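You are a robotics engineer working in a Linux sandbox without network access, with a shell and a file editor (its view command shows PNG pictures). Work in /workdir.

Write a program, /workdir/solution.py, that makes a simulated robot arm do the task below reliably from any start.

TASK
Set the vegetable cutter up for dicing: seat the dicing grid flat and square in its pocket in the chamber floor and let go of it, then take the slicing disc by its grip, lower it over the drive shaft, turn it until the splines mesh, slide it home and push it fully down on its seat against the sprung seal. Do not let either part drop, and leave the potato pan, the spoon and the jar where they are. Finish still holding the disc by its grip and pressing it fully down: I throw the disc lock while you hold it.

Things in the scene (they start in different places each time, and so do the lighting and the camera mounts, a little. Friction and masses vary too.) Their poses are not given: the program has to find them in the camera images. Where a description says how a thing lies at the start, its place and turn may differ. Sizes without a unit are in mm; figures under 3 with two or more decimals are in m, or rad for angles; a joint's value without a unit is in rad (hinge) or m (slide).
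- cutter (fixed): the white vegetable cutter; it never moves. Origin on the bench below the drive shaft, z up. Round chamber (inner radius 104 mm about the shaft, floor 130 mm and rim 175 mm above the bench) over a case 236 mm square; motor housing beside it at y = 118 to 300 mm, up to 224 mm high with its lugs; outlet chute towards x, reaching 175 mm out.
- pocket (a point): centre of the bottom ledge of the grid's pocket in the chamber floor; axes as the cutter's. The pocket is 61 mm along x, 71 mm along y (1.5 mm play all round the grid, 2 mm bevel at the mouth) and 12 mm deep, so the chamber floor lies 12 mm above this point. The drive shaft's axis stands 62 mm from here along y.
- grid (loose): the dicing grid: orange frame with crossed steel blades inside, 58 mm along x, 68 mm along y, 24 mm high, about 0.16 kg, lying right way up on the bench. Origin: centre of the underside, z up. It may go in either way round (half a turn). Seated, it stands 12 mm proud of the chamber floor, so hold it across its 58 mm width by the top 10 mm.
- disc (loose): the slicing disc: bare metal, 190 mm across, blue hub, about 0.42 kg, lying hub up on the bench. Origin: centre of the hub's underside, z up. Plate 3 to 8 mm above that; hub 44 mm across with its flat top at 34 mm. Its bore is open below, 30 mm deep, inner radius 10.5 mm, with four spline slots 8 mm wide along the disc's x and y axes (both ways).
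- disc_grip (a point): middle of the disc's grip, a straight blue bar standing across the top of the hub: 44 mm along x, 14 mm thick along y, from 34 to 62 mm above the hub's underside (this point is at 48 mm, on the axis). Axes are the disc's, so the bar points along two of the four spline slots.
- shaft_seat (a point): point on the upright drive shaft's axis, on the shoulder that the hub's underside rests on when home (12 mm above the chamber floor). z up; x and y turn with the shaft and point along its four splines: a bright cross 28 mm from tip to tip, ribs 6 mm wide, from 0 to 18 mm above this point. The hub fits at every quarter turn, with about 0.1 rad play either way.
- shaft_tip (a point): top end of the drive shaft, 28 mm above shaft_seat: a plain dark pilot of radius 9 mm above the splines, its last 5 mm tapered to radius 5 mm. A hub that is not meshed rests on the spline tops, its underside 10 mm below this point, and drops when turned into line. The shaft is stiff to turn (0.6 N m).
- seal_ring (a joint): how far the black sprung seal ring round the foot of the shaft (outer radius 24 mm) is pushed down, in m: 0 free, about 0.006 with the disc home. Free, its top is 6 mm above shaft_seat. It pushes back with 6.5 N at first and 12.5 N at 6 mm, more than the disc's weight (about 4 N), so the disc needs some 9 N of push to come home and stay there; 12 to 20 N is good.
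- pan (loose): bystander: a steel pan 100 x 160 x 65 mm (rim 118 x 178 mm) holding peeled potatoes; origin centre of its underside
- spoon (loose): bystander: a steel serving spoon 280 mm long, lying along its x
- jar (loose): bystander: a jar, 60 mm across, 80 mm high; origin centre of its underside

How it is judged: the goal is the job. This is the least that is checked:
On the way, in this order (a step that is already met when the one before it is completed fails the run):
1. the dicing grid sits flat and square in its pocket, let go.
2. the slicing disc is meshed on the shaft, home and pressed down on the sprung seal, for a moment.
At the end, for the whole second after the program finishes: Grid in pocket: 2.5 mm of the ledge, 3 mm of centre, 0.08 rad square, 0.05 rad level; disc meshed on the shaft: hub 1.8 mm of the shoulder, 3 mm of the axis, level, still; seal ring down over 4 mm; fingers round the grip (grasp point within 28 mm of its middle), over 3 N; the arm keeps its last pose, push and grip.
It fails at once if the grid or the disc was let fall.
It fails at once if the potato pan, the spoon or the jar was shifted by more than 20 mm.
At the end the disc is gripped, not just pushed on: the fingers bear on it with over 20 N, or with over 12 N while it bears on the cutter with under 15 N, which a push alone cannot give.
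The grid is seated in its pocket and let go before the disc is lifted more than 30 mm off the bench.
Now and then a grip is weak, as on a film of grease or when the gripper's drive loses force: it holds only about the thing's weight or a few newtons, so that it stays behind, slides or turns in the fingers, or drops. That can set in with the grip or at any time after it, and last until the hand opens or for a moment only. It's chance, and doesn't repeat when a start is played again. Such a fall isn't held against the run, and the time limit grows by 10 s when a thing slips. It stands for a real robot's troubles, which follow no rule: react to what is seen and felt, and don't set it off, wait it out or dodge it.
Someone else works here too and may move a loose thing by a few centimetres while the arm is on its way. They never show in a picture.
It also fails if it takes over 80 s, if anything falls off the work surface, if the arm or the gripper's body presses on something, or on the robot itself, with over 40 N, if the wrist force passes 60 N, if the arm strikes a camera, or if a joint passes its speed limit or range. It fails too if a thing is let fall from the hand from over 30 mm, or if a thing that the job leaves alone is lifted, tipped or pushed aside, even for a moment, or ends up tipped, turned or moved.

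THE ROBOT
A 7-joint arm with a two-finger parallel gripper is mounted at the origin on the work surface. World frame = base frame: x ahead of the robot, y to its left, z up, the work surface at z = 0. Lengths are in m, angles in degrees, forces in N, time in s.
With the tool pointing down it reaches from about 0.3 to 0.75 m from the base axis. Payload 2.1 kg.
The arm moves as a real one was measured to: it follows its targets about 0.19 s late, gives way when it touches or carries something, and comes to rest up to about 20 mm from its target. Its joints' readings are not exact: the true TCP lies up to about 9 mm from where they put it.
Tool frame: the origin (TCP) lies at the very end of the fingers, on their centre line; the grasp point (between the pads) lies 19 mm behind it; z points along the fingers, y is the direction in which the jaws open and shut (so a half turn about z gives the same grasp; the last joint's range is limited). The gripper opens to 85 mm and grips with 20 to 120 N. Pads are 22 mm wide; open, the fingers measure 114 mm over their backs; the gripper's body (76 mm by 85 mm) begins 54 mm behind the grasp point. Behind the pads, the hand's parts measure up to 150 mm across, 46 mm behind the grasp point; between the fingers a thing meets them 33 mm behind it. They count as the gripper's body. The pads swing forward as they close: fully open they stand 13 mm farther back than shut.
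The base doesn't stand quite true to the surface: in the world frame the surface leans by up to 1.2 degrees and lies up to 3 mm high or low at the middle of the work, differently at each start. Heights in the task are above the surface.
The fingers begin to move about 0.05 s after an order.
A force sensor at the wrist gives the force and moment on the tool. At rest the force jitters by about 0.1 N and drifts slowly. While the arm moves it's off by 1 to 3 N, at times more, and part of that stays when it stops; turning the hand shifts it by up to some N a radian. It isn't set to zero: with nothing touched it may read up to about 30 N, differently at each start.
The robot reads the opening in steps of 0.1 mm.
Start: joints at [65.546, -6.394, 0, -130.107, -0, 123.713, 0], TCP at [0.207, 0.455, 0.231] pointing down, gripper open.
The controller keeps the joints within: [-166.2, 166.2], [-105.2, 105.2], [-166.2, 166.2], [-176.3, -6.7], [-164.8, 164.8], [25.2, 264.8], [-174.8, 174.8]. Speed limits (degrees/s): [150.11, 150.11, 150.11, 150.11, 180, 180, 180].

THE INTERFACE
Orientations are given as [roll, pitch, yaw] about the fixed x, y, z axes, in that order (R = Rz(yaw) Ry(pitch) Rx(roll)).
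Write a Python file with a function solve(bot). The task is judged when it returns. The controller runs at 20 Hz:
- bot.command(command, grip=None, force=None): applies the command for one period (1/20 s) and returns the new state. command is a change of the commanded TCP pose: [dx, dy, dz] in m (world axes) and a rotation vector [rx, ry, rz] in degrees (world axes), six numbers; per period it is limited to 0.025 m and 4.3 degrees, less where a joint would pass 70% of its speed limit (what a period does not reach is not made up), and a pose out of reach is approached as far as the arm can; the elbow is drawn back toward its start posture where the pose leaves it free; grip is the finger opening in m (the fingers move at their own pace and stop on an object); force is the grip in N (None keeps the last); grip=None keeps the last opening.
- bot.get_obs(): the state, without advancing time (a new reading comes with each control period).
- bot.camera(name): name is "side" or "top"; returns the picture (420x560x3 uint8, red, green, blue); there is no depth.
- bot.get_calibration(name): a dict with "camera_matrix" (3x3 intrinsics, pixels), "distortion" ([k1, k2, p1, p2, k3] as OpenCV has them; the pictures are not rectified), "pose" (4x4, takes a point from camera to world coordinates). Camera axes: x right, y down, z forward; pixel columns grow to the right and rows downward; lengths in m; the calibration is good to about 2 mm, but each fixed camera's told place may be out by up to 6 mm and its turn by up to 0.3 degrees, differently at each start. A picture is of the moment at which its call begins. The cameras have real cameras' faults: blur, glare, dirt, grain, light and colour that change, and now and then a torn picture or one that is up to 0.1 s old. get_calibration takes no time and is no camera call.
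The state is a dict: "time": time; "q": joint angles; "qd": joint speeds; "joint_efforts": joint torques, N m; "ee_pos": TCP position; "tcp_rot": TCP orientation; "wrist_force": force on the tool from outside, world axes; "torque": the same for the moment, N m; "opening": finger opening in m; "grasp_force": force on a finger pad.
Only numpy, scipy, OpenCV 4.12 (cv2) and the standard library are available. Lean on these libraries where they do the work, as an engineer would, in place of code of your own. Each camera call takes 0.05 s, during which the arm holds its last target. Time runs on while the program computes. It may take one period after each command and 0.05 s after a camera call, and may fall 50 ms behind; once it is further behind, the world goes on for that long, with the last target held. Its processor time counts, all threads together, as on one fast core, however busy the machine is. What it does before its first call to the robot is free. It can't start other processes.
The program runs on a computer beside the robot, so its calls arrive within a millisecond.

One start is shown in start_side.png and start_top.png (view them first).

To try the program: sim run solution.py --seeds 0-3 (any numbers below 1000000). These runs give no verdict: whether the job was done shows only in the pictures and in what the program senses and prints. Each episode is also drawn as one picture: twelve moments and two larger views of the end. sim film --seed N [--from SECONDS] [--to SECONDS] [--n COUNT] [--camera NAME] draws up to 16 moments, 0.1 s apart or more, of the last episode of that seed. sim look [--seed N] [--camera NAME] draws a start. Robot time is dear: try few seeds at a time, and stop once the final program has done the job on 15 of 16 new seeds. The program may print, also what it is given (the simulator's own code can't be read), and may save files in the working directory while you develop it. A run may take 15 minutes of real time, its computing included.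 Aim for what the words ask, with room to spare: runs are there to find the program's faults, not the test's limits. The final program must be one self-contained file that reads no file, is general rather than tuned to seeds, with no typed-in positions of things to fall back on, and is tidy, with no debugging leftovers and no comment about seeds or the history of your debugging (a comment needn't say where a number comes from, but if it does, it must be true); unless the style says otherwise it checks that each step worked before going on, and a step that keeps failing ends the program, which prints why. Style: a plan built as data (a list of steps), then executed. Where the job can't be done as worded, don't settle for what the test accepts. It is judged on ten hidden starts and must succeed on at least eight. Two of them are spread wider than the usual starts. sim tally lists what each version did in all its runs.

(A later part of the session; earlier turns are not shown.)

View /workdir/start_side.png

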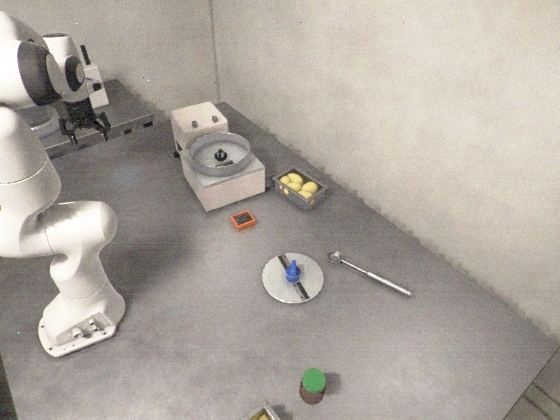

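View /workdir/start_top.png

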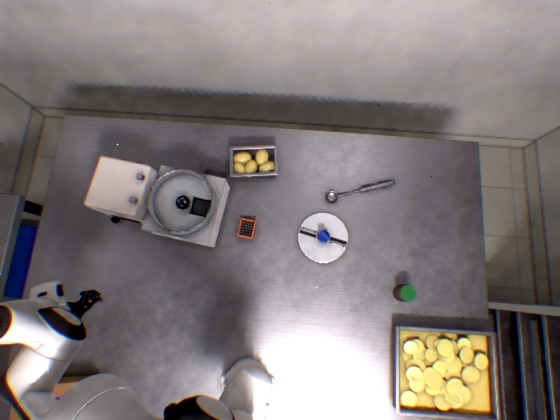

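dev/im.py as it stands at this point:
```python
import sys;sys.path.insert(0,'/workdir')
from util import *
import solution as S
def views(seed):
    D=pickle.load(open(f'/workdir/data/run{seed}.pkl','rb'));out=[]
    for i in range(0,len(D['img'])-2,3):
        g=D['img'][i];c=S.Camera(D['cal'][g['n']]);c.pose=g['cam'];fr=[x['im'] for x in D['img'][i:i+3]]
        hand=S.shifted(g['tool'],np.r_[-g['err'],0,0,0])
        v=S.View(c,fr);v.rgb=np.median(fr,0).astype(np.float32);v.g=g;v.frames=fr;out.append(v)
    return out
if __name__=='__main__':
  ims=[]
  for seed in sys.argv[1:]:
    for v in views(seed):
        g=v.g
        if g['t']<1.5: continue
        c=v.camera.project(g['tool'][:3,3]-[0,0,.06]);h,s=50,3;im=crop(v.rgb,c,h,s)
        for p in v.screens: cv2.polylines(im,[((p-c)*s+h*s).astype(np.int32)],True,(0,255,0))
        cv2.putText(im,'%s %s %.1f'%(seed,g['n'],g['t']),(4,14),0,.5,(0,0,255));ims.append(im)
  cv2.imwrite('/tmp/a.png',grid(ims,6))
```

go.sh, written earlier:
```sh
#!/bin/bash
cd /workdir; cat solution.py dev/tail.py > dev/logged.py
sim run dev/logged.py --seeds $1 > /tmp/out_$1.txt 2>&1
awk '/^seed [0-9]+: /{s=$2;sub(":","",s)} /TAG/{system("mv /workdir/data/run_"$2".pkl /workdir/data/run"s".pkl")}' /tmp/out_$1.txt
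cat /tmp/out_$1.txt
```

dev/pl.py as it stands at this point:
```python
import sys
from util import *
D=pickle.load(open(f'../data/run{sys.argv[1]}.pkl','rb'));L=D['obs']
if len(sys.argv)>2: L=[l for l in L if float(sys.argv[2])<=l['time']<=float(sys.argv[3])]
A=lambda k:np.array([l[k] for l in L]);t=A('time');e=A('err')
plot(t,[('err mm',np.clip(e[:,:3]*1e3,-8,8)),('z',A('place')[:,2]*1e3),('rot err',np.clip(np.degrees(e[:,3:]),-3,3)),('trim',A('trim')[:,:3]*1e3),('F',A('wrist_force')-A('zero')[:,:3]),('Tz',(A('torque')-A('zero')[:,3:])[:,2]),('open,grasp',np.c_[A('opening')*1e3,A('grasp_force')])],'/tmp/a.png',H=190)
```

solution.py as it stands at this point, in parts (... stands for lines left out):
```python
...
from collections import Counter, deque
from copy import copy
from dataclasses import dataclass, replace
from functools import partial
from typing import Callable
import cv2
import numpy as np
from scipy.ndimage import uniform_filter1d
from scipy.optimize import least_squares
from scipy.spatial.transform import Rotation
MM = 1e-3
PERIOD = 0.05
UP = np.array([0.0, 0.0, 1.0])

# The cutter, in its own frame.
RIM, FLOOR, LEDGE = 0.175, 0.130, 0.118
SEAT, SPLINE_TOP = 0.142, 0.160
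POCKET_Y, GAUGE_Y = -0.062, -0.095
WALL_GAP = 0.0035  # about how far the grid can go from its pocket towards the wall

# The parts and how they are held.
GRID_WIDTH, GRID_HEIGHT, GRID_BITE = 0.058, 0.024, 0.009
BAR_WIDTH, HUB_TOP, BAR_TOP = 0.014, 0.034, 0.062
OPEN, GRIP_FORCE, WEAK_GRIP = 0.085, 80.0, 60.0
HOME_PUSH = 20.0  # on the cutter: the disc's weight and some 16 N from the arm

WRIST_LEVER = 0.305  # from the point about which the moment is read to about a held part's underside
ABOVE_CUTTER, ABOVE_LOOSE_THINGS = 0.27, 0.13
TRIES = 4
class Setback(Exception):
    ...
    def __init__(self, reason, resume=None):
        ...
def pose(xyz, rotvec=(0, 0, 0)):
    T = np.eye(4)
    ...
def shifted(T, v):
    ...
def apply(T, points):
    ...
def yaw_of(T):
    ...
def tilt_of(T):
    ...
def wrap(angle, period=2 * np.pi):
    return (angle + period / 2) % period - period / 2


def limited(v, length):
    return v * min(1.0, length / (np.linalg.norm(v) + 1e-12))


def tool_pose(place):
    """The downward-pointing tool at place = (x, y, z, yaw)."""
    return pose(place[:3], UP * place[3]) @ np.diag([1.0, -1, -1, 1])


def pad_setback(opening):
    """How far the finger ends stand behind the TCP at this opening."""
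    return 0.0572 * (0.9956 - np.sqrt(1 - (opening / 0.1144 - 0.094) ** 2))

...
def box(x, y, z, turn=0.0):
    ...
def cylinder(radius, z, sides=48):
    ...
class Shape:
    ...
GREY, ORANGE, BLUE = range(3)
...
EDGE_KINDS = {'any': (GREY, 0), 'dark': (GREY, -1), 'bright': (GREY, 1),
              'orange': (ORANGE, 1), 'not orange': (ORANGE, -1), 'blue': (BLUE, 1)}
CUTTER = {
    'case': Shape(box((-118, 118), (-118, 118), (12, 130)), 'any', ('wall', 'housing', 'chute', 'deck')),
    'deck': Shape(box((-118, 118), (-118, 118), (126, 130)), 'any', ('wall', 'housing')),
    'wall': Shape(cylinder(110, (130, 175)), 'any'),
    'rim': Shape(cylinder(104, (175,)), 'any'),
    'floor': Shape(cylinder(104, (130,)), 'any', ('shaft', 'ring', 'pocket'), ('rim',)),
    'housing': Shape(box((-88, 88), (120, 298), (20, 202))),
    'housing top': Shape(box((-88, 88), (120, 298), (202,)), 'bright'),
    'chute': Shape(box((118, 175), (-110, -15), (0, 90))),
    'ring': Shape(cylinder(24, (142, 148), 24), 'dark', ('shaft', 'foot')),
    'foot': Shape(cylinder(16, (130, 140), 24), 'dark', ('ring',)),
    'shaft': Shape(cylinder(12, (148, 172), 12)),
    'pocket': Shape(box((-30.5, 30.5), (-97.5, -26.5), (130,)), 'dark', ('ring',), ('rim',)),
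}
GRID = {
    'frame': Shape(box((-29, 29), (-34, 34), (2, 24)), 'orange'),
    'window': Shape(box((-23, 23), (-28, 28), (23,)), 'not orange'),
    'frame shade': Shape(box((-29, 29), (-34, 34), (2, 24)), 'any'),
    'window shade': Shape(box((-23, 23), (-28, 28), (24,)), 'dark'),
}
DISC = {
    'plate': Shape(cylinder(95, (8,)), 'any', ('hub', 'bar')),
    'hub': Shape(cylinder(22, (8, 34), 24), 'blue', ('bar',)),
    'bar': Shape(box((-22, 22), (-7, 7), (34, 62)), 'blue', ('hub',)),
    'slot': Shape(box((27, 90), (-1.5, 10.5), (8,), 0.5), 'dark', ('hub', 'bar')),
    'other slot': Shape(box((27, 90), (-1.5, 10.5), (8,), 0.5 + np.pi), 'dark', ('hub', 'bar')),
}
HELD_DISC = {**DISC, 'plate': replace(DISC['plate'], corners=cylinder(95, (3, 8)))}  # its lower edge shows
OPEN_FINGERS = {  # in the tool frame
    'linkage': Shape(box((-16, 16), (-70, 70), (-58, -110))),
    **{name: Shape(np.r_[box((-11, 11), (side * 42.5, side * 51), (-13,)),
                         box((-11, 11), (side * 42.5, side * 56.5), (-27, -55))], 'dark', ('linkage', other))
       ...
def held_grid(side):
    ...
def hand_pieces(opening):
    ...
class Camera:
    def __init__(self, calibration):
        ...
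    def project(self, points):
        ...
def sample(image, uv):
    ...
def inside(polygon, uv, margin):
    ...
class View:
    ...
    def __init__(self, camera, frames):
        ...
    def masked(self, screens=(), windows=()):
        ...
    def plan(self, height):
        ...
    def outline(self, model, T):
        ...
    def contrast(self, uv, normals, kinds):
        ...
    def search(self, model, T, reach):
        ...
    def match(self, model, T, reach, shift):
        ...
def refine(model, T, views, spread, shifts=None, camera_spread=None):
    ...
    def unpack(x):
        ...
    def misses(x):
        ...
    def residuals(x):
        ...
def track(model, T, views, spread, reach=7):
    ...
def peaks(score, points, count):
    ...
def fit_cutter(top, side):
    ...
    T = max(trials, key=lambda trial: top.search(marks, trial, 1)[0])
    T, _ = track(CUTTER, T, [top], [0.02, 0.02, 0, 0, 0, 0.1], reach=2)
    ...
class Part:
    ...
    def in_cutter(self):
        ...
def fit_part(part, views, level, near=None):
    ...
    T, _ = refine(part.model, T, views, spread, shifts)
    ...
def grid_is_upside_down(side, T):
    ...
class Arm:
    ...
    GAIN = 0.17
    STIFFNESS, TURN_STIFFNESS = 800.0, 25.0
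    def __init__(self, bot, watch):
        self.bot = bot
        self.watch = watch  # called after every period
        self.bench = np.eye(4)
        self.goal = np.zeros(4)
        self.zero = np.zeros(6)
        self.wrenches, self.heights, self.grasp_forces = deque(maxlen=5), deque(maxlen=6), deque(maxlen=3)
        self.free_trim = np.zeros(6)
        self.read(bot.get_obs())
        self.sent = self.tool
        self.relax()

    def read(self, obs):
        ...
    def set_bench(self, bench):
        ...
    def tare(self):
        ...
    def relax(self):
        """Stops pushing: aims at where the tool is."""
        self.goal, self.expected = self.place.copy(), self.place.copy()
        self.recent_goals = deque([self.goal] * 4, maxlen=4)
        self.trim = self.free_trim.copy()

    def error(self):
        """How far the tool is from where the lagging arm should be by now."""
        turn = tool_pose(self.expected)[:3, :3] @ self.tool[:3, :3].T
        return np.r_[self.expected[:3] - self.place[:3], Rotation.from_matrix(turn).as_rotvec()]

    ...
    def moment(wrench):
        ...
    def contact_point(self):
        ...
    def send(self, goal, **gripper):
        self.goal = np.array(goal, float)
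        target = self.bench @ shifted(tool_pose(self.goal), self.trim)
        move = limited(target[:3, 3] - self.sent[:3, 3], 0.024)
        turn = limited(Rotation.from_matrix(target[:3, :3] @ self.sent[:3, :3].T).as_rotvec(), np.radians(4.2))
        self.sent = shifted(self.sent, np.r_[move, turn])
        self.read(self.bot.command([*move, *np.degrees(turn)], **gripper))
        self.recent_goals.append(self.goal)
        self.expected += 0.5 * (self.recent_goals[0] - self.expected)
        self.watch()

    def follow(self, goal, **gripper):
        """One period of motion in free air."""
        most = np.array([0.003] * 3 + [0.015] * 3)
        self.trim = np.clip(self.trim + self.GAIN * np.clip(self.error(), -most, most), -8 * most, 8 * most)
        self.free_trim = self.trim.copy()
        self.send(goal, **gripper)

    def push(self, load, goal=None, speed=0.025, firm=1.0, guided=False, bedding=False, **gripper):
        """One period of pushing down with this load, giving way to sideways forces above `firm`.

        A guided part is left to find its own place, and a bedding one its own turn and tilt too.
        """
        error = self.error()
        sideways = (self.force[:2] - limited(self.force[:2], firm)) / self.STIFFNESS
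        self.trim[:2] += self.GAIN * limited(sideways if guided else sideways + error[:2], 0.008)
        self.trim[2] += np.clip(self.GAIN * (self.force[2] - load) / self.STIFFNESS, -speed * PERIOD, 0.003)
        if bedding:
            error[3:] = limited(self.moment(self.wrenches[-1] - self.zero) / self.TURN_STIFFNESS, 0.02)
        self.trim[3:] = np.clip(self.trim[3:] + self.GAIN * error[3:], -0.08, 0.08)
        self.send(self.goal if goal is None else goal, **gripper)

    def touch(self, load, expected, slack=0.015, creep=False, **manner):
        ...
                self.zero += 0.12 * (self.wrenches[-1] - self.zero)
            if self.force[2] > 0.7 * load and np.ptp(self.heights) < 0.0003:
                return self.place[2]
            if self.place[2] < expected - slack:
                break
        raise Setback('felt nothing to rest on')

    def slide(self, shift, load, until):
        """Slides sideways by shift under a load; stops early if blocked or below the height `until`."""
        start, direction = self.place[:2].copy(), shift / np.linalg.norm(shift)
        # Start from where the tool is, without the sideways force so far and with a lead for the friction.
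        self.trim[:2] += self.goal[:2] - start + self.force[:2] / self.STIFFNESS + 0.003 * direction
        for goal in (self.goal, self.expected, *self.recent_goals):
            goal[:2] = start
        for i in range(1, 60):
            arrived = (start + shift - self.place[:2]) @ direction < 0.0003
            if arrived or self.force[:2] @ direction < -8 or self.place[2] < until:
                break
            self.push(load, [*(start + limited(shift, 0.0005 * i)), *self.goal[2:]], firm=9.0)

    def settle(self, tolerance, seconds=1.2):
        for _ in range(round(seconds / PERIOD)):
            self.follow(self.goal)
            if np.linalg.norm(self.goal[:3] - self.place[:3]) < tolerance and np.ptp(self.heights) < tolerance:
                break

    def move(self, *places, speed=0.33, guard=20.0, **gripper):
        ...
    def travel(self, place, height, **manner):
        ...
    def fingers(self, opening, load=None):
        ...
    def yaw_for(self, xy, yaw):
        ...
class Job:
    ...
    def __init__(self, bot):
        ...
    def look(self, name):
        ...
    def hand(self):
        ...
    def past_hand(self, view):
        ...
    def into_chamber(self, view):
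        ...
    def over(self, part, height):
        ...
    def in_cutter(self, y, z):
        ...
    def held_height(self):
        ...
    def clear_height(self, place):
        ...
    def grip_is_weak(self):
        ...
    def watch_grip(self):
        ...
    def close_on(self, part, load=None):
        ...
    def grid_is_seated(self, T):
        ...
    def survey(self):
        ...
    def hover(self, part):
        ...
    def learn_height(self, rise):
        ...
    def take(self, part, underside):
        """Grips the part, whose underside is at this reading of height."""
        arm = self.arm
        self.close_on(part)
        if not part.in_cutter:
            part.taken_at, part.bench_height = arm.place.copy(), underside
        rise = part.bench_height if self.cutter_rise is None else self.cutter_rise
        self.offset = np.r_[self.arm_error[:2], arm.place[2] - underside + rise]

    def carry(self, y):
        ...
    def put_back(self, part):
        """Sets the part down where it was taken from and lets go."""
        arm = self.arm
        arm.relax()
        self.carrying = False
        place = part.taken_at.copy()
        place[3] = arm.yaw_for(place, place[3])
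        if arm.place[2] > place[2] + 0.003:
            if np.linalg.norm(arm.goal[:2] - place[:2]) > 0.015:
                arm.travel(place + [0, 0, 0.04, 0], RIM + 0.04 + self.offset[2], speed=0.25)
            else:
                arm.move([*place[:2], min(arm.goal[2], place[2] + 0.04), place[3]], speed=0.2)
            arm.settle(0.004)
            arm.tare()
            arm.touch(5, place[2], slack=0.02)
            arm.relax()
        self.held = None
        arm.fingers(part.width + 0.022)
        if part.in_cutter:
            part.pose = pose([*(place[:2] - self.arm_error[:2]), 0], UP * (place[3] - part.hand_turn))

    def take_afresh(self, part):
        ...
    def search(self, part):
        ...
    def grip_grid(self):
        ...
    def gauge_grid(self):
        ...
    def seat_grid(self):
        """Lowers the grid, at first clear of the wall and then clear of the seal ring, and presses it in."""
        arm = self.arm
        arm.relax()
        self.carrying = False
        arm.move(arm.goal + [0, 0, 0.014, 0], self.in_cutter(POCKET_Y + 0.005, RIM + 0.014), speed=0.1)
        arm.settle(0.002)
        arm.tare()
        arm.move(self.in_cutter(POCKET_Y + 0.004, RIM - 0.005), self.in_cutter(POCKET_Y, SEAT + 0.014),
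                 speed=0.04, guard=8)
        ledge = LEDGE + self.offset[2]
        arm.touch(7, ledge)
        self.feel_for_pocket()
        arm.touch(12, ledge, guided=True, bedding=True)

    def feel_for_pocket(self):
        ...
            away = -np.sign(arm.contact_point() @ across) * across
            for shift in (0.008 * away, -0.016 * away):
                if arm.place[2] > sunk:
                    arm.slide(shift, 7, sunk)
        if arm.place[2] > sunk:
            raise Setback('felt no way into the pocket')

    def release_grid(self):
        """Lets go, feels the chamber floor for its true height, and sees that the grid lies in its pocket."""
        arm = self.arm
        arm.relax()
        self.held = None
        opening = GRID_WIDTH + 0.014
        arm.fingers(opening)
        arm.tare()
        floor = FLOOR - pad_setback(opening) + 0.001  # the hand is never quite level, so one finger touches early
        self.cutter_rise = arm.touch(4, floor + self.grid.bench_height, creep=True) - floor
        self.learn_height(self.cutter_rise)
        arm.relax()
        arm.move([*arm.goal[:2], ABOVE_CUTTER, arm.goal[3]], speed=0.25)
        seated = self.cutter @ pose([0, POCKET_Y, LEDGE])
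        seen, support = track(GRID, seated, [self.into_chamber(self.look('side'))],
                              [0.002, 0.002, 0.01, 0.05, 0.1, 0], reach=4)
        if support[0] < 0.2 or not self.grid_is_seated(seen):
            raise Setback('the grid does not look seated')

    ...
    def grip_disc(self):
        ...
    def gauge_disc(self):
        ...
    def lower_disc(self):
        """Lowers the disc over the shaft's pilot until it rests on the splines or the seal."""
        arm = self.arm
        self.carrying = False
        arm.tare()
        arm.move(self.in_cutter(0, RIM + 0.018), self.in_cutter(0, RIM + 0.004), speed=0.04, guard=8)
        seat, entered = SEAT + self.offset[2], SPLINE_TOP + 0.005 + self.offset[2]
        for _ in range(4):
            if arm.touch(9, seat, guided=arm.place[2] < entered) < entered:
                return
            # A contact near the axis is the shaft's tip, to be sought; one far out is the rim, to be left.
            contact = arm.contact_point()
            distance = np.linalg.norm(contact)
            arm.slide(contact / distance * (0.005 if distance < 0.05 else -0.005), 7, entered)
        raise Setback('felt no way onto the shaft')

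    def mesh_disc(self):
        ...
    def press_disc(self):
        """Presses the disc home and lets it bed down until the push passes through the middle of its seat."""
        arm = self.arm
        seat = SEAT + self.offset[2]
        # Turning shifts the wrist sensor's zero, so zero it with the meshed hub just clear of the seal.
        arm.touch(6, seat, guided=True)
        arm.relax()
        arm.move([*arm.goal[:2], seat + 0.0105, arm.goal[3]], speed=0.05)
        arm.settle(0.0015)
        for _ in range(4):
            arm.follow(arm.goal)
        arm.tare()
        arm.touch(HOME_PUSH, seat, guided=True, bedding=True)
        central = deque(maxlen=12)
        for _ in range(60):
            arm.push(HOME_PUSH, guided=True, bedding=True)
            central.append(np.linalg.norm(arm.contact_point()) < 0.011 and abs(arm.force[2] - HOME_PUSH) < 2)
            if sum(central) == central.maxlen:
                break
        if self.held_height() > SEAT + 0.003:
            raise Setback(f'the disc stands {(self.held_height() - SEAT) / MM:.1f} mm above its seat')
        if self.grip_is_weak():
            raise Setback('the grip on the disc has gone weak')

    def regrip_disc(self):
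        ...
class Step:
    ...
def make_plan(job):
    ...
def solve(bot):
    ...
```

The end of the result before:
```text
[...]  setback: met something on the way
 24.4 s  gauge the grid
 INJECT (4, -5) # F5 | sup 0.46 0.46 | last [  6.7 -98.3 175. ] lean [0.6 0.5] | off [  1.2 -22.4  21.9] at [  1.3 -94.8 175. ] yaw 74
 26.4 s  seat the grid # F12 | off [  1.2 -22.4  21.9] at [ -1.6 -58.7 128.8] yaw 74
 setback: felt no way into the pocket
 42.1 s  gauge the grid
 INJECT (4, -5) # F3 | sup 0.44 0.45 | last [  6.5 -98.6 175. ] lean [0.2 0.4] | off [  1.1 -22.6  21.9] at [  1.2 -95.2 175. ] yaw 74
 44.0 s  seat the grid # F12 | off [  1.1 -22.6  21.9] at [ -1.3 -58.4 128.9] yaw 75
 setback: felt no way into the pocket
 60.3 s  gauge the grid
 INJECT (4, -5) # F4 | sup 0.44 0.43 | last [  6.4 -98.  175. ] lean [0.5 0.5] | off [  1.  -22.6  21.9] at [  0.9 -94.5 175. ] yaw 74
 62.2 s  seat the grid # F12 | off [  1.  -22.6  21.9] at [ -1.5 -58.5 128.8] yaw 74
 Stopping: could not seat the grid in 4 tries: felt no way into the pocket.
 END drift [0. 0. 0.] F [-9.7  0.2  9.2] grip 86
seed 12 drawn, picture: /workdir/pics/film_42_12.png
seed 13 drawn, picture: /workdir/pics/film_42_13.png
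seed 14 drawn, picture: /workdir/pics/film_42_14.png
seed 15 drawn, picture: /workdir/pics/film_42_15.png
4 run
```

```bash
cd /workdir/dev; cat > ph2.py <<'E'
from im import *
from solution import *
np.set_printoptions(precision=1,suppress=True,linewidth=170)
def show(seed,t0,t1,dt=.3):
    D=pickle.load(open(f'../data/run{seed}.pkl','rb'));L=[l for l in D['obs'] if t0<l['time']<t1];C=D['img'][-1]['cutter'];off=[g['offset'] for g in D['img'] if g['t']>t1 and g['offset'] is not None]
    A=lambda k:np.array([l[k] for l in L]);t=A('time');w=np.c_[A('wrist_force'),A('torque')]-A('zero');R=C[:3,:3]
    P=(A('place')[:,:3]-A('goal')[0,:3])@R;G=(A('goal')[:,:3]-A('goal')[0,:3])@R;P[:,2]=A('place')[:,2]-A('place')[:,2].min();print(seed)
    for a in np.arange(t[0],t[-1],dt):
        m=(t>=a-.001)&(t<a+dt-.001);f=w[m].mean(0);M=Arm.moment(f)@R
        print(round(a,1),P[m].mean(0)*1e3,'goal',G[m].mean(0)[:2]*1e3,'cop',np.array([-M[1],M[0]])/max(f[2],2)*1e3,'Mz%.0f'%(M[2]*1e3),'F',f[:3]@R,'trim',(A('trim')[m].mean(0)[:3]@R)[:2]*1e3)
if __name__=='__main__': show(int(sys.argv[1]),float(sys.argv[2]),float(sys.argv[3]))
E
python3 ph2.py 12 21.2 30.4; python3 ph2.py 13 26 36.1
```

```text
12
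21.2 [-1.6 -0.1 15.5] goal [0. 0.] cop [  1.7 -26.7] Mz0 F [-0.   0.2  0.1] trim [2. 1.]
21.5 [-0.8 -0.2  7.8] goal [0. 0.] cop [-1.2 27.1] Mz0 F [ 0.  -0.2 -0.1] trim [3.2 1.2]
21.8 [0.5 0.  1.5] goal [0. 0.] cop [ 10.2 -56.7] Mz-14 F [-0.4  0.1  2.3] trim [3.3 1.3]
22.1 [1.3 0.5 0.6] goal [0.2 0. ] cop [ 21.2 -45.7] Mz-36 F [-1.1  0.1  5.1] trim [1.7 0.4]
22.4 [1.6 0.3 0.3] goal [ 1.3 -1.7] cop [ 16.7 -34.7] Mz-14 F [-1.   1.2  6.9] trim [-1.2 -2.7]
22.7 [ 2.5 -1.4  0.3] goal [ 1.3 -4.7] cop [ 11.8 -28.2] Mz7 F [-0.6  1.7  7.8] trim [-1.9 -3.2]
23.0 [ 3.1 -3.3  0.4] goal [ 1.3 -7.7] cop [ 19.6 -27.4] Mz14 F [-1.4  2.5  8.7] trim [-3.5 -4.5]
23.3 [ 3.3 -3.7  0.6] goal [  1.3 -10.7] cop [ 23.2 -34.8] Mz57 F [-2.   4.   7.8] trim [-5.4 -8. ]
23.6 [ 3.1 -4.1  0.8] goal [  1.3 -11.5] cop [ 21.6 -54.4] Mz147 F [-1.   6.6  6.8] trim [ -7.3 -14.1]
23.9 [ 2.7 -4.4  0.9] goal [ 2.6 -4.4] cop [ 20.1 -59.6] Mz138 F [-0.3  5.8  6.3] trim [-10.3 -13.2]
24.2 [ 2.3 -4.3  0.8] goal [ 2.9 -1. ] cop [ 11.6 -48.8] Mz66 F [0.7 2.7 5.8] trim [-10.2 -11.5]
24.5 [ 2.1 -4.2  0.7] goal [ 2.9 -1. ] cop [  8.2 -39.1] Mz52 F [1.4 1.6 6.4] trim [-9.5 -8.7]
24.8 [ 1.5 -4.1  0.6] goal [ 2.9 -1. ] cop [ 13.8 -41.7] Mz19 F [1.9 0.8 6.3] trim [-8.4 -5.5]
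25.1 [ 1.1 -3.7  0.4] goal [ 2.9 -1. ] cop [ 23.9 -32.8] Mz-6 F [ 1.3 -0.2  6.8] trim [-6.7 -2.5]
25.4 [ 1.2 -3.5  0.4] goal [ 2.9 -1. ] cop [ 29.3 -29.2] Mz-35 F [ 0.2 -1.1  7.3] trim [-4.9  0.1]
25.7 [ 1.3 -2.9  0.4] goal [ 2.9 -1. ] cop [ 32.8 -36.8] Mz-28 F [-0.2 -1.1  7.2] trim [-3.2  2.5]
26.0 [ 1.5 -1.8  0.3] goal [ 2.9 -1. ] cop [ 23.8 -32.7] Mz-36 F [-0.3 -1.2  7.1] trim [-1.7  3.8]
26.3 [ 1.6 -1.5  0.3] goal [ 2.9 -1. ] cop [ 20.1 -26.2] Mz-43 F [-0.5 -1.3  7.1] trim [-0.3  4.3]
26.6 [ 1.6 -1.5  0.3] goal [ 2.9 -1. ] cop [ 19.5 -27.1] Mz-50 F [-0.5 -1.3  7. ] trim [1.  4.8]
26.9 [ 1.7 -1.4  0.3] goal [ 1.8 -1.2] cop [ 18.2 -27.6] Mz-33 F [-0.6 -1.   7.2] trim [0.7 4.7]
27.2 [ 1.6 -1.4  0.3] goal [-1.6 -1.4] cop [ 18.6 -30.7] Mz-39 F [-0.6 -0.7  7.5] trim [-0.7  4.3]
27.5 [ 1.6 -1.4  0.1] goal [-4.6 -1.4] cop [ 22.5 -30.2] Mz-55 F [-0.9 -1.2  8.8] trim [-3.3  4.3]
27.8 [ 1.  -1.3  0.1] goal [-6.3 -1.4] cop [  1.3 -23.7] Mz20 F [ 2.  -1.1  7.2] trim [-8.6  4.2]
28.1 [-0.  -1.   0.3] goal [-6.3 -1.4] cop [-38.3 -24.8] Mz57 F [ 5.2 -0.6  6.4] trim [-15.    3.9]
28.4 [-0.2 -1.   0.4] goal [-5.2 -1.3] cop [-43.6 -29.1] Mz58 F [ 7.6 -0.5  6. ] trim [-20.    3.3]
28.7 [-0.2 -1.1  0.4] goal [ 2. -1.] cop [-41.2 -33.6] Mz69 F [ 6.  -0.1  6.1] trim [-15.7   2.3]
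29.0 [ 0.1 -1.2  0.4] goal [ 5. -1.] cop [ -7.8 -31.4] Mz47 F [ 3.8 -0.2  6.7] trim [-14.3   2.5]
29.3 [ 0.4 -1.2  0.4] goal [ 8. -1.] cop [ 27.9 -34.9] Mz7 F [ 0.6 -0.6  7.6] trim [-10.3   2.7]
29.6 [ 1.3 -1.   0.5] goal [11. -1.] cop [ 28.1 -32.1] Mz-51 F [-1.8 -0.5  7.7] trim [-3.7  2.8]
29.9 [ 3.8 -0.2  0.6] goal [14. -1.] cop [ 28.1 -26.5] Mz108 F [-5.8 -0.8  8.7] trim [3.8 2.3]
30.2 [ 4.2 -0.2  0.7] goal [ 7.1 -0.4] cop [ 36.9 -34. ] Mz108 F [-7.5 -0.9  7.5] trim [3.5 1.7]
13
26.0 [-2.2 -0.2 36.2] goal [0. 0.] cop [ 7.4 -1.2] Mz2 F [-0.1 -0.   0. ] trim [1.8 3.4]
26.3 [-0.6 -0.3 30.3] goal [0. 0.] cop [-5.1 24.6] Mz38 F [-0.8 -0.3  2.8] trim [2.9 3.7]
26.6 [-0.3 -0.4 28.8] goal [0. 0.] cop [-4.8 36.9] Mz71 F [-1.3 -0.8  4.6] trim [2.9 3.8]
26.9 [-0.3 -0.6 28.4] goal [-0.3 -2.1] cop [-8.8 29.3] Mz87 F [-1.7  0.1  6. ] trim [1.3 0.2]
27.2 [-0.3 -1.  27.5] goal [-0.3 -5.1] cop [-13.   38.4] Mz85 F [-1.9  1.2  6.6] trim [ 1.3 -0.5]
27.5 [-0.3 -2.5 26.2] goal [-0.3 -8.1] cop [-21.3 -15.3] Mz35 F [-0.5  1.1  2.5] trim [ 1.2 -3.4]
27.8 [ -1.7 -10.8  15.7] goal [ -0.3 -11.1] cop [ 10.3 -18.5] Mz12 F [-1.3  2.   1.5] trim [ 2.  -3.3]
28.1 [ -1.5 -11.   12.3] goal [ -0.3 -12.4] cop [ 23.5 -12.9] Mz-11 F [-3.   1.2  5.7] trim [ 3.6 -2.4]
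28.4 [ -1.  -10.8  12.2] goal [ -0.3 -12.4] cop [ 13.1 -12.8] Mz-21 F [-3.4  1.2  6.7] trim [ 4.4 -3.8]
28.7 [ -0.9 -10.8  12.2] goal [ -0.3 -12.4] cop [  9.9 -12.5] Mz-36 F [-3.7  1.6  6.9] trim [ 5.1 -5.5]
29.0 [ -0.9 -10.8  12.2] goal [ -0.3 -12.4] cop [  6.9 -14.7] Mz-28 F [-3.9  2.2  7. ] trim [ 5.7 -7.1]
29.3 [ -0.9 -10.9  12.2] goal [ -0.3 -12.4] cop [  8.2 -19.1] Mz-27 F [-4.1  2.9  7. ] trim [ 6.3 -8.7]
29.6 [ -0.8 -10.9  12.2] goal [ -0.4 -12.1] cop [  9.1 -24.2] Mz-24 F [-4.3  3.5  6.9] trim [ 6.  -9.2]
29.9 [ -0.8 -10.6  12.1] goal [-0.8 -8.7] cop [-1.8 -8.1] Mz-2 F [-2.9  0.2  7.8] trim [ 1.9 -4.7]
30.2 [ -0.6 -10.3  12.2] goal [-0.8 -7.4] cop [-13.5  -2.9] Mz1 F [-1.6 -0.6  6.2] trim [ 1.8 -3.6]
30.5 [ -0.5 -10.2  12.2] goal [-0.8 -7.4] cop [-13.9   3.8] Mz14 F [-1.  -1.3  5.8] trim [ 1.5 -1. ]
30.8 [-0.4 -9.7 12.2] goal [-0.8 -7.4] cop [-21.5  -0.2] Mz19 F [-0.2 -1.5  5.8] trim [1.2 1.6]
31.1 [-0.4 -8.9 12.1] goal [-0.8 -7.4] cop [-21.7   0.5] Mz13 F [ 0.4 -1.7  6.6] trim [0.7 3.4]
31.4 [-0.5 -8.4 12.1] goal [-0.8 -7.4] cop [-24.3   5.8] Mz46 F [ 0.7 -1.9  6.9] trim [0.3 4.6]
31.7 [-0.6 -8.2 12.1] goal [-0.8 -7.4] cop [-24.8   3.1] Mz58 F [ 0.8 -1.9  7.2] trim [0.1 5.5]
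32.0 [-0.7 -8.  12.1] goal [-0.8 -7.4] cop [-25.    3.3] Mz52 F [ 0.8 -2.   7.4] trim [-0.1  6.2]
32.3 [-0.7 -8.  12.1] goal [-0.8 -7.4] cop [-27.    2.2] Mz60 F [ 0.8 -2.   7.5] trim [-0.3  6.8]
32.6 [-0.6 -8.  12.1] goal [-0.7 -7.5] cop [-26.7   3.1] Mz52 F [ 0.3 -2.2  7.7] trim [-0.   6.9]
32.9 [-0.1 -7.8 12.1] goal [ 1.7 -8. ] cop [-13.6  -5.5] Mz34 F [-1.4 -1.   7.8] trim [2.3 5.1]
33.2 [ 2.8 -6.6 12.1] goal [ 4.7 -8. ] cop [19.6  1.5] Mz7 F [-1.6 -0.6  7.1] trim [2.  4.3]
33.5 [ 5.9 -5.7 12.1] goal [ 7.2 -8. ] cop [19.6 -9.2] Mz5 F [-1.5  0.2  6.9] trim [1.  2.1]
33.8 [ 7.2 -5.8 12.1] goal [ 6.  -6.1] cop [ 16.6 -12.7] Mz19 F [-1.3  0.6  7.3] trim [-3.2 -0.6]
34.1 [ 7.3 -5.8 12.1] goal [ 2.9 -5.8] cop [ 18.9 -12. ] Mz3 F [-1.   0.6  7.2] trim [-5.  -0.9]
34.4 [ 7.2 -5.8 12.1] goal [-0.1 -5.8] cop [ 19.8 -10.7] Mz-14 F [0.2 0.2 7.8] trim [-8.7 -0.8]
34.7 [ 5.7 -5.8 12. ] goal [-3.1 -5.8] cop [12.7 -8.8] Mz-17 F [1.8 0.1 7.4] trim [-14.8  -0.8]
35.0 [-3.2 -6.  11. ] goal [-6.1 -5.8] cop [-12.6  -1.7] Mz-96 F [3.8 0.2 3.3] trim [-18.2  -0.7]
35.3 [-6.6 -6.4  5.4] goal [-7.3 -5.8] cop [-97.8  -7.4] Mz-177 F [6.8 0.3 1.5] trim [-13.5  -0.5]
35.6 [-6.6 -6.6  2. ] goal [-7.3 -5.8] cop [-31.1  -7.4] Mz-114 F [4.4 0.8 4. ] trim [-6.5  0.4]
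35.9 [-6.4 -6.5  0. ] goal [-7.3 -5.8] cop [-7.   0.2] Mz-11 F [ 0.  -0.7  9.1] trim [-4.6  0.8]
```

```bash
cd /workdir; python3 - <<'E'
s=open('solution.py').read()
def rep(a,b,n=1):
    global s
    assert s.count(a)==n,a
    s=s.replace(a,b)
def between(a,b,new):
    global s
    i=s.index(a);j=s.index(b,i);s=s[:i]+new+s[j:]
rep("WALL_GAP = 0.0035  # about how far the grid can go from its pocket towards the wall\n","")
rep('''def tool_pose(place):
    """The downward-pointing tool at place = (x, y, z, yaw)."""
    return pose(place[:3], UP * place[3]) @ np.diag([1.0, -1, -1, 1])
''','''def tool_pose(place, lean):
    """The downward-pointing tool at place = (x, y, z, yaw), tipped by the rotation vector lean."""
    return pose(place[:3], lean) @ pose([0, 0, 0], UP * place[3]) @ np.diag([1.0, -1, -1, 1])
''')
rep("        self.free_trim = np.zeros(6)\n","        self.free_trim = np.zeros(6)\n        self.expected_lean = np.zeros(3)\n")
rep('''        """Stops pushing: aims at where the tool is."""
''','''        """Stops pushing and leaning: aims at where the tool is."""
        self.lean = np.zeros(3)
''')
rep("tool_pose(self.expected)","tool_pose(self.expected, self.expected_lean)");rep("tool_pose(self.goal)","tool_pose(self.goal, self.lean)")
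rep("        self.watch()\n","        self.expected_lean += 0.22 * (self.lean - self.expected_lean)\n        self.watch()\n")
rep("speed=0.025, firm=1.0, guided=False","speed=0.025, aside=0.0, guided=False")
rep("One period of pushing down with this load, giving way to sideways forces above `firm`.","One period of pushing down with this load and sideways with `aside`, giving way to other forces.")
rep("        sideways = (self.force[:2] - limited(self.force[:2], firm)) / self.STIFFNESS\n","        unbalanced = self.force[:2] + aside\n        sideways = (unbalanced - limited(unbalanced, 1.0)) / self.STIFFNESS\n")
between("    def slide(self","    def settle(self",'''    def shove(self, load, aside, reach, until):
        """Slides under a load, with a wavering force aside; returns whether the tool sank to `until`."""
        start = self.place[:2].copy()
        for i in range(70):
            if self.place[2] < until or np.linalg.norm(self.place[:2] - start) > reach:
                break
            waver = pose([0, 0, 0], UP * 0.6 * np.sin(0.3 * i))[:2, :2]
            self.push(load, aside=waver @ aside, guided=True)
        return self.place[2] < until

''')
between("        arm.touch(7, ledge)\n","    def release_grid",'''        if arm.touch(7, ledge) > ledge + 0.007:
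            self.tip_grid_in()
        if arm.touch(12, ledge, guided=True, bedding=True) > ledge + 0.007:
            raise Setback('the grid did not go down into its pocket')

    def tip_grid_in(self):
        """For a grid that rests beside its pocket: dips a corner, pushes that into the pocket's, and levels it."""
        arm = self.arm
        across, inward = self.cutter[:3, :2].T
        lean = np.cross(UP, 0.12 * across + 0.10 * inward)
        aim, retreat = arm.goal.copy(), np.r_[-0.008 * across - 0.005 * inward, 0]
        for i in range(1, 29):
            arm.lean = lean * min(1, i / 16)
            arm.push(5, aim + retreat * min(1, i / 8))
        if not arm.shove(7, 5.5 * (across + inward)[:2], 0.02, FLOOR - 0.003 + self.offset[2]):
            raise Setback('felt no way into the pocket')
        for share in np.linspace(1, 0, 14):
            arm.lean = lean * share
            arm.push(8, guided=True)

''')
rep("            arm.slide(contact / distance * (0.005 if distance < 0.05 else -0.005), 7, entered)\n","            arm.shove(7, contact / distance * (6 if distance < 0.05 else -6), 0.005, entered)\n            arm.trim[:2] += arm.goal[:2] - arm.place[:2]\n")
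rep("            arm.trim[:2] += arm.goal[:2] - arm.place[:2]\n","")
rep("arm.touch(9, seat, guided=arm.place[2] < entered)","arm.touch(9, seat, guided=attempt > 0)")
rep("        for _ in range(4):\n            if arm.touch(9","        for attempt in range(4):\n            if arm.touch(9")
open('solution.py','w').write(s)
E
cd dev; cat > fault3.py <<'E'
_seat = Job.seat_grid
def seat(self):
    tag = '%.5f' % self.bot.get_calibration('top')['pose'][0][3]
    base = self.offset.copy(); a = self.arm
    for e in {'0.31302': ((0, -1), (5, 0), (-4, -2), (-4, 7)), '0.31307': ((4, -3), (-5, 0), (5, 5), (0, 6))}[tag]:
        self.offset = base + np.r_[e, 0] * 1e-3; t = self.bot.get_obs()['time']
        try: _seat(self); r = 'ok'
        except Setback as s: r = str(s)
        print('TRIAL', e, r, 't %.1f..%.1f' % (t, self.bot.get_obs()['time']), apply(np.linalg.inv(self.cutter), a.place[:3] - base) * 1e3, 'tilt', np.degrees(a.tool[:2, 2]))
        a.relax(); self.offset = base; a.move(a.goal + [0, 0, .012, 0], speed=.05); a.move(self.in_cutter(POCKET_Y + .002, RIM), speed=.1)
    raise SystemExit
def wrapped(self):
    try: seat(self)
    except SystemExit: return 'finish'
Job.seat_grid = wrapped
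E
cd ..; (dev/go.sh 12 dev/fault3.py; dev/go.sh 15 dev/fault3.py) | grep -v -e 'carry' -e 'hover' -e survey -e 'grip the'
```

```text
seed 12: ran (55.99 s, 1.19 s of it while the program computed)
 peaks : {'wrist_N': 12.12, 'joint_speed': 0.38}
 setback: the grip on the grid has gone weak
 12.5 s  take the grid afresh # F1 | off [ -6.4 -17.   24.5] at [  -1.2 -311.    -0. ] yaw 102
 17.8 s  gauge the grid # F3 | sup 0.44 0.45 | last [ -1.8 -91.1 175. ] lean [-0.5  1.2] | off [ -4.4 -19.8  22.8] at [ -1.8 -92.1 175. ] yaw 78
 19.9 s  seat the grid
 TRIAL (0, -1) ok t 19.9..28.2 [  4.1 -57.9 117.8] tilt [2.5 0.9]
 TRIAL (5, 0) ok t 29.6..37.9 [  3.9 -58.2 117.8] tilt [2.4 0.7]
 TRIAL (-4, -2) met something on the way t 39.4..41.9 [ -9.2 -61.9 172.4] tilt [ 0.2 -0. ]
 TRIAL (-4, 7) ok t 43.0..52.2 [  4.3 -57.9 117.9] tilt [2.5 0.9] # F14 | off [ -4.4 -19.8  22.8] at [  6.1 -57.6 170.4] yaw 79
 The grid is seated and the disc is held home: throw the lock.
 END drift [0. 0. 0.] F [ 0.1  0.1 -0.2] grip 85
seed 12 drawn, picture: /workdir/pics/film_43_12.png
1 run

seed 15: ran (54.71 s, 0.81 s of it while the program computed)
 peaks : {'wrist_N': 13.25, 'joint_speed': 0.32}
 16.4 s  gauge the grid # F2 | sup 0.43 0.42 | last [ -3.  -95.8 175. ] lean [ 0.6 -0.7] | off [ -3.2 -16.9  21.7] at [ -3.3 -94.4 175. ] yaw 74
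 18.7 s  seat the grid
 TRIAL (4, -3) ok t 18.7..27.7 [  2.4 -58.3 118.5] tilt [2.1 1.1]
 TRIAL (-5, 0) met something on the way t 29.1..31.5 [-11.2 -61.8 172.8] tilt [-0.1  0.1]
 TRIAL (5, 5) ok t 32.6..40.7 [  2.9 -58.  118.5] tilt [2.2 1.2]
 TRIAL (0, 6) ok t 42.1..51.0 [  2.8 -58.  118.6] tilt [2.4 1.3] # F15 | off [ -3.2 -16.9  21.7] at [  4.4 -54.9 165.3] yaw 74
 The grid is seated and the disc is held home: throw the lock.
 END drift [0. 0. 0.] F [ 0.1  0.  -0. ] grip 85
seed 15 drawn, picture: /workdir/pics/film_44_15.png
1 run
```

```bash
cd /workdir; python3 - <<'E'
s=open('solution.py').read()
def rep(a,b,n=1):
    global s
    assert s.count(a)==n,a
    s=s.replace(a,b)
rep("POCKET_Y + 0.005, RIM + 0.014","POCKET_Y + 0.007, RIM + 0.014");rep("POCKET_Y + 0.004, RIM - 0.005","POCKET_Y + 0.007, RIM - 0.005")
rep("0.058, 0.024, 0.009","0.058, 0.024, 0.010")
rep("""        self.close_on(part)
        if not part.in_cutter:
            part.taken_at, part.bench_height = arm.place.copy(), underside
""","""        if not part.in_cutter:
            part.taken_at, part.bench_height = arm.goal.copy(), underside
        self.close_on(part)
""")
rep("if arm.place[2] > place[2] + 0.003:","if arm.place[2] > place[2] + 0.004:")
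open('solution.py','w').write(s)
E
cd dev; cat > endchk.py <<'E'
from im import *
from solution import *
np.set_printoptions(precision=1,suppress=True,linewidth=170)
ims=[]
for seed in sys.argv[1:]:
    V=views(seed)
    for st,z in(('end',.142),('free',.148)):
        W=[v for v in V if v.g['step']==st]
        if not W: continue
        g=W[0].g;C=g['cutter'];tool=[v for v in V if v.g['step']=='end'][0].g['tool']
        side=W[0].masked(windows=[apply(C,CUTTER['rim'].corners)],screens=[apply(shifted(g['tool'],np.r_[-g['err'],0,0,0]),p) for p in hand_pieces(g['opening'])])
        T,s=track(DISC,pose([*C[:2,3],z],UP*yaw_of(tool)),[side],[.001,.001,.004,.05,.05,.05],2);T2=np.linalg.inv(C)@T
        print(seed,st,T2[:3,3]*1e3,'tilt',np.degrees(T2[:2,2]),s*100)
        ims.append(overlay(side,[(DISC,T)],C[:3,3]+[0,0,.16],37,6))
cv2.imwrite('/tmp/a.png',grid(ims,4))
E
python3 endchk.py 13 14
```

View /tmp/a.png

```text
13 end [  0.4  -0.1 141.3] tilt [0.9 1.3] [69.7]
13 free [ -0.1   0.  145.9] tilt [0.1 0.3] [63.8]
14 end [  0.1   0.1 143.3] tilt [1.3 1.3] [67.1]
14 free [ -0.4   0.4 147.2] tilt [-0.3  0.4] [65.9]
```

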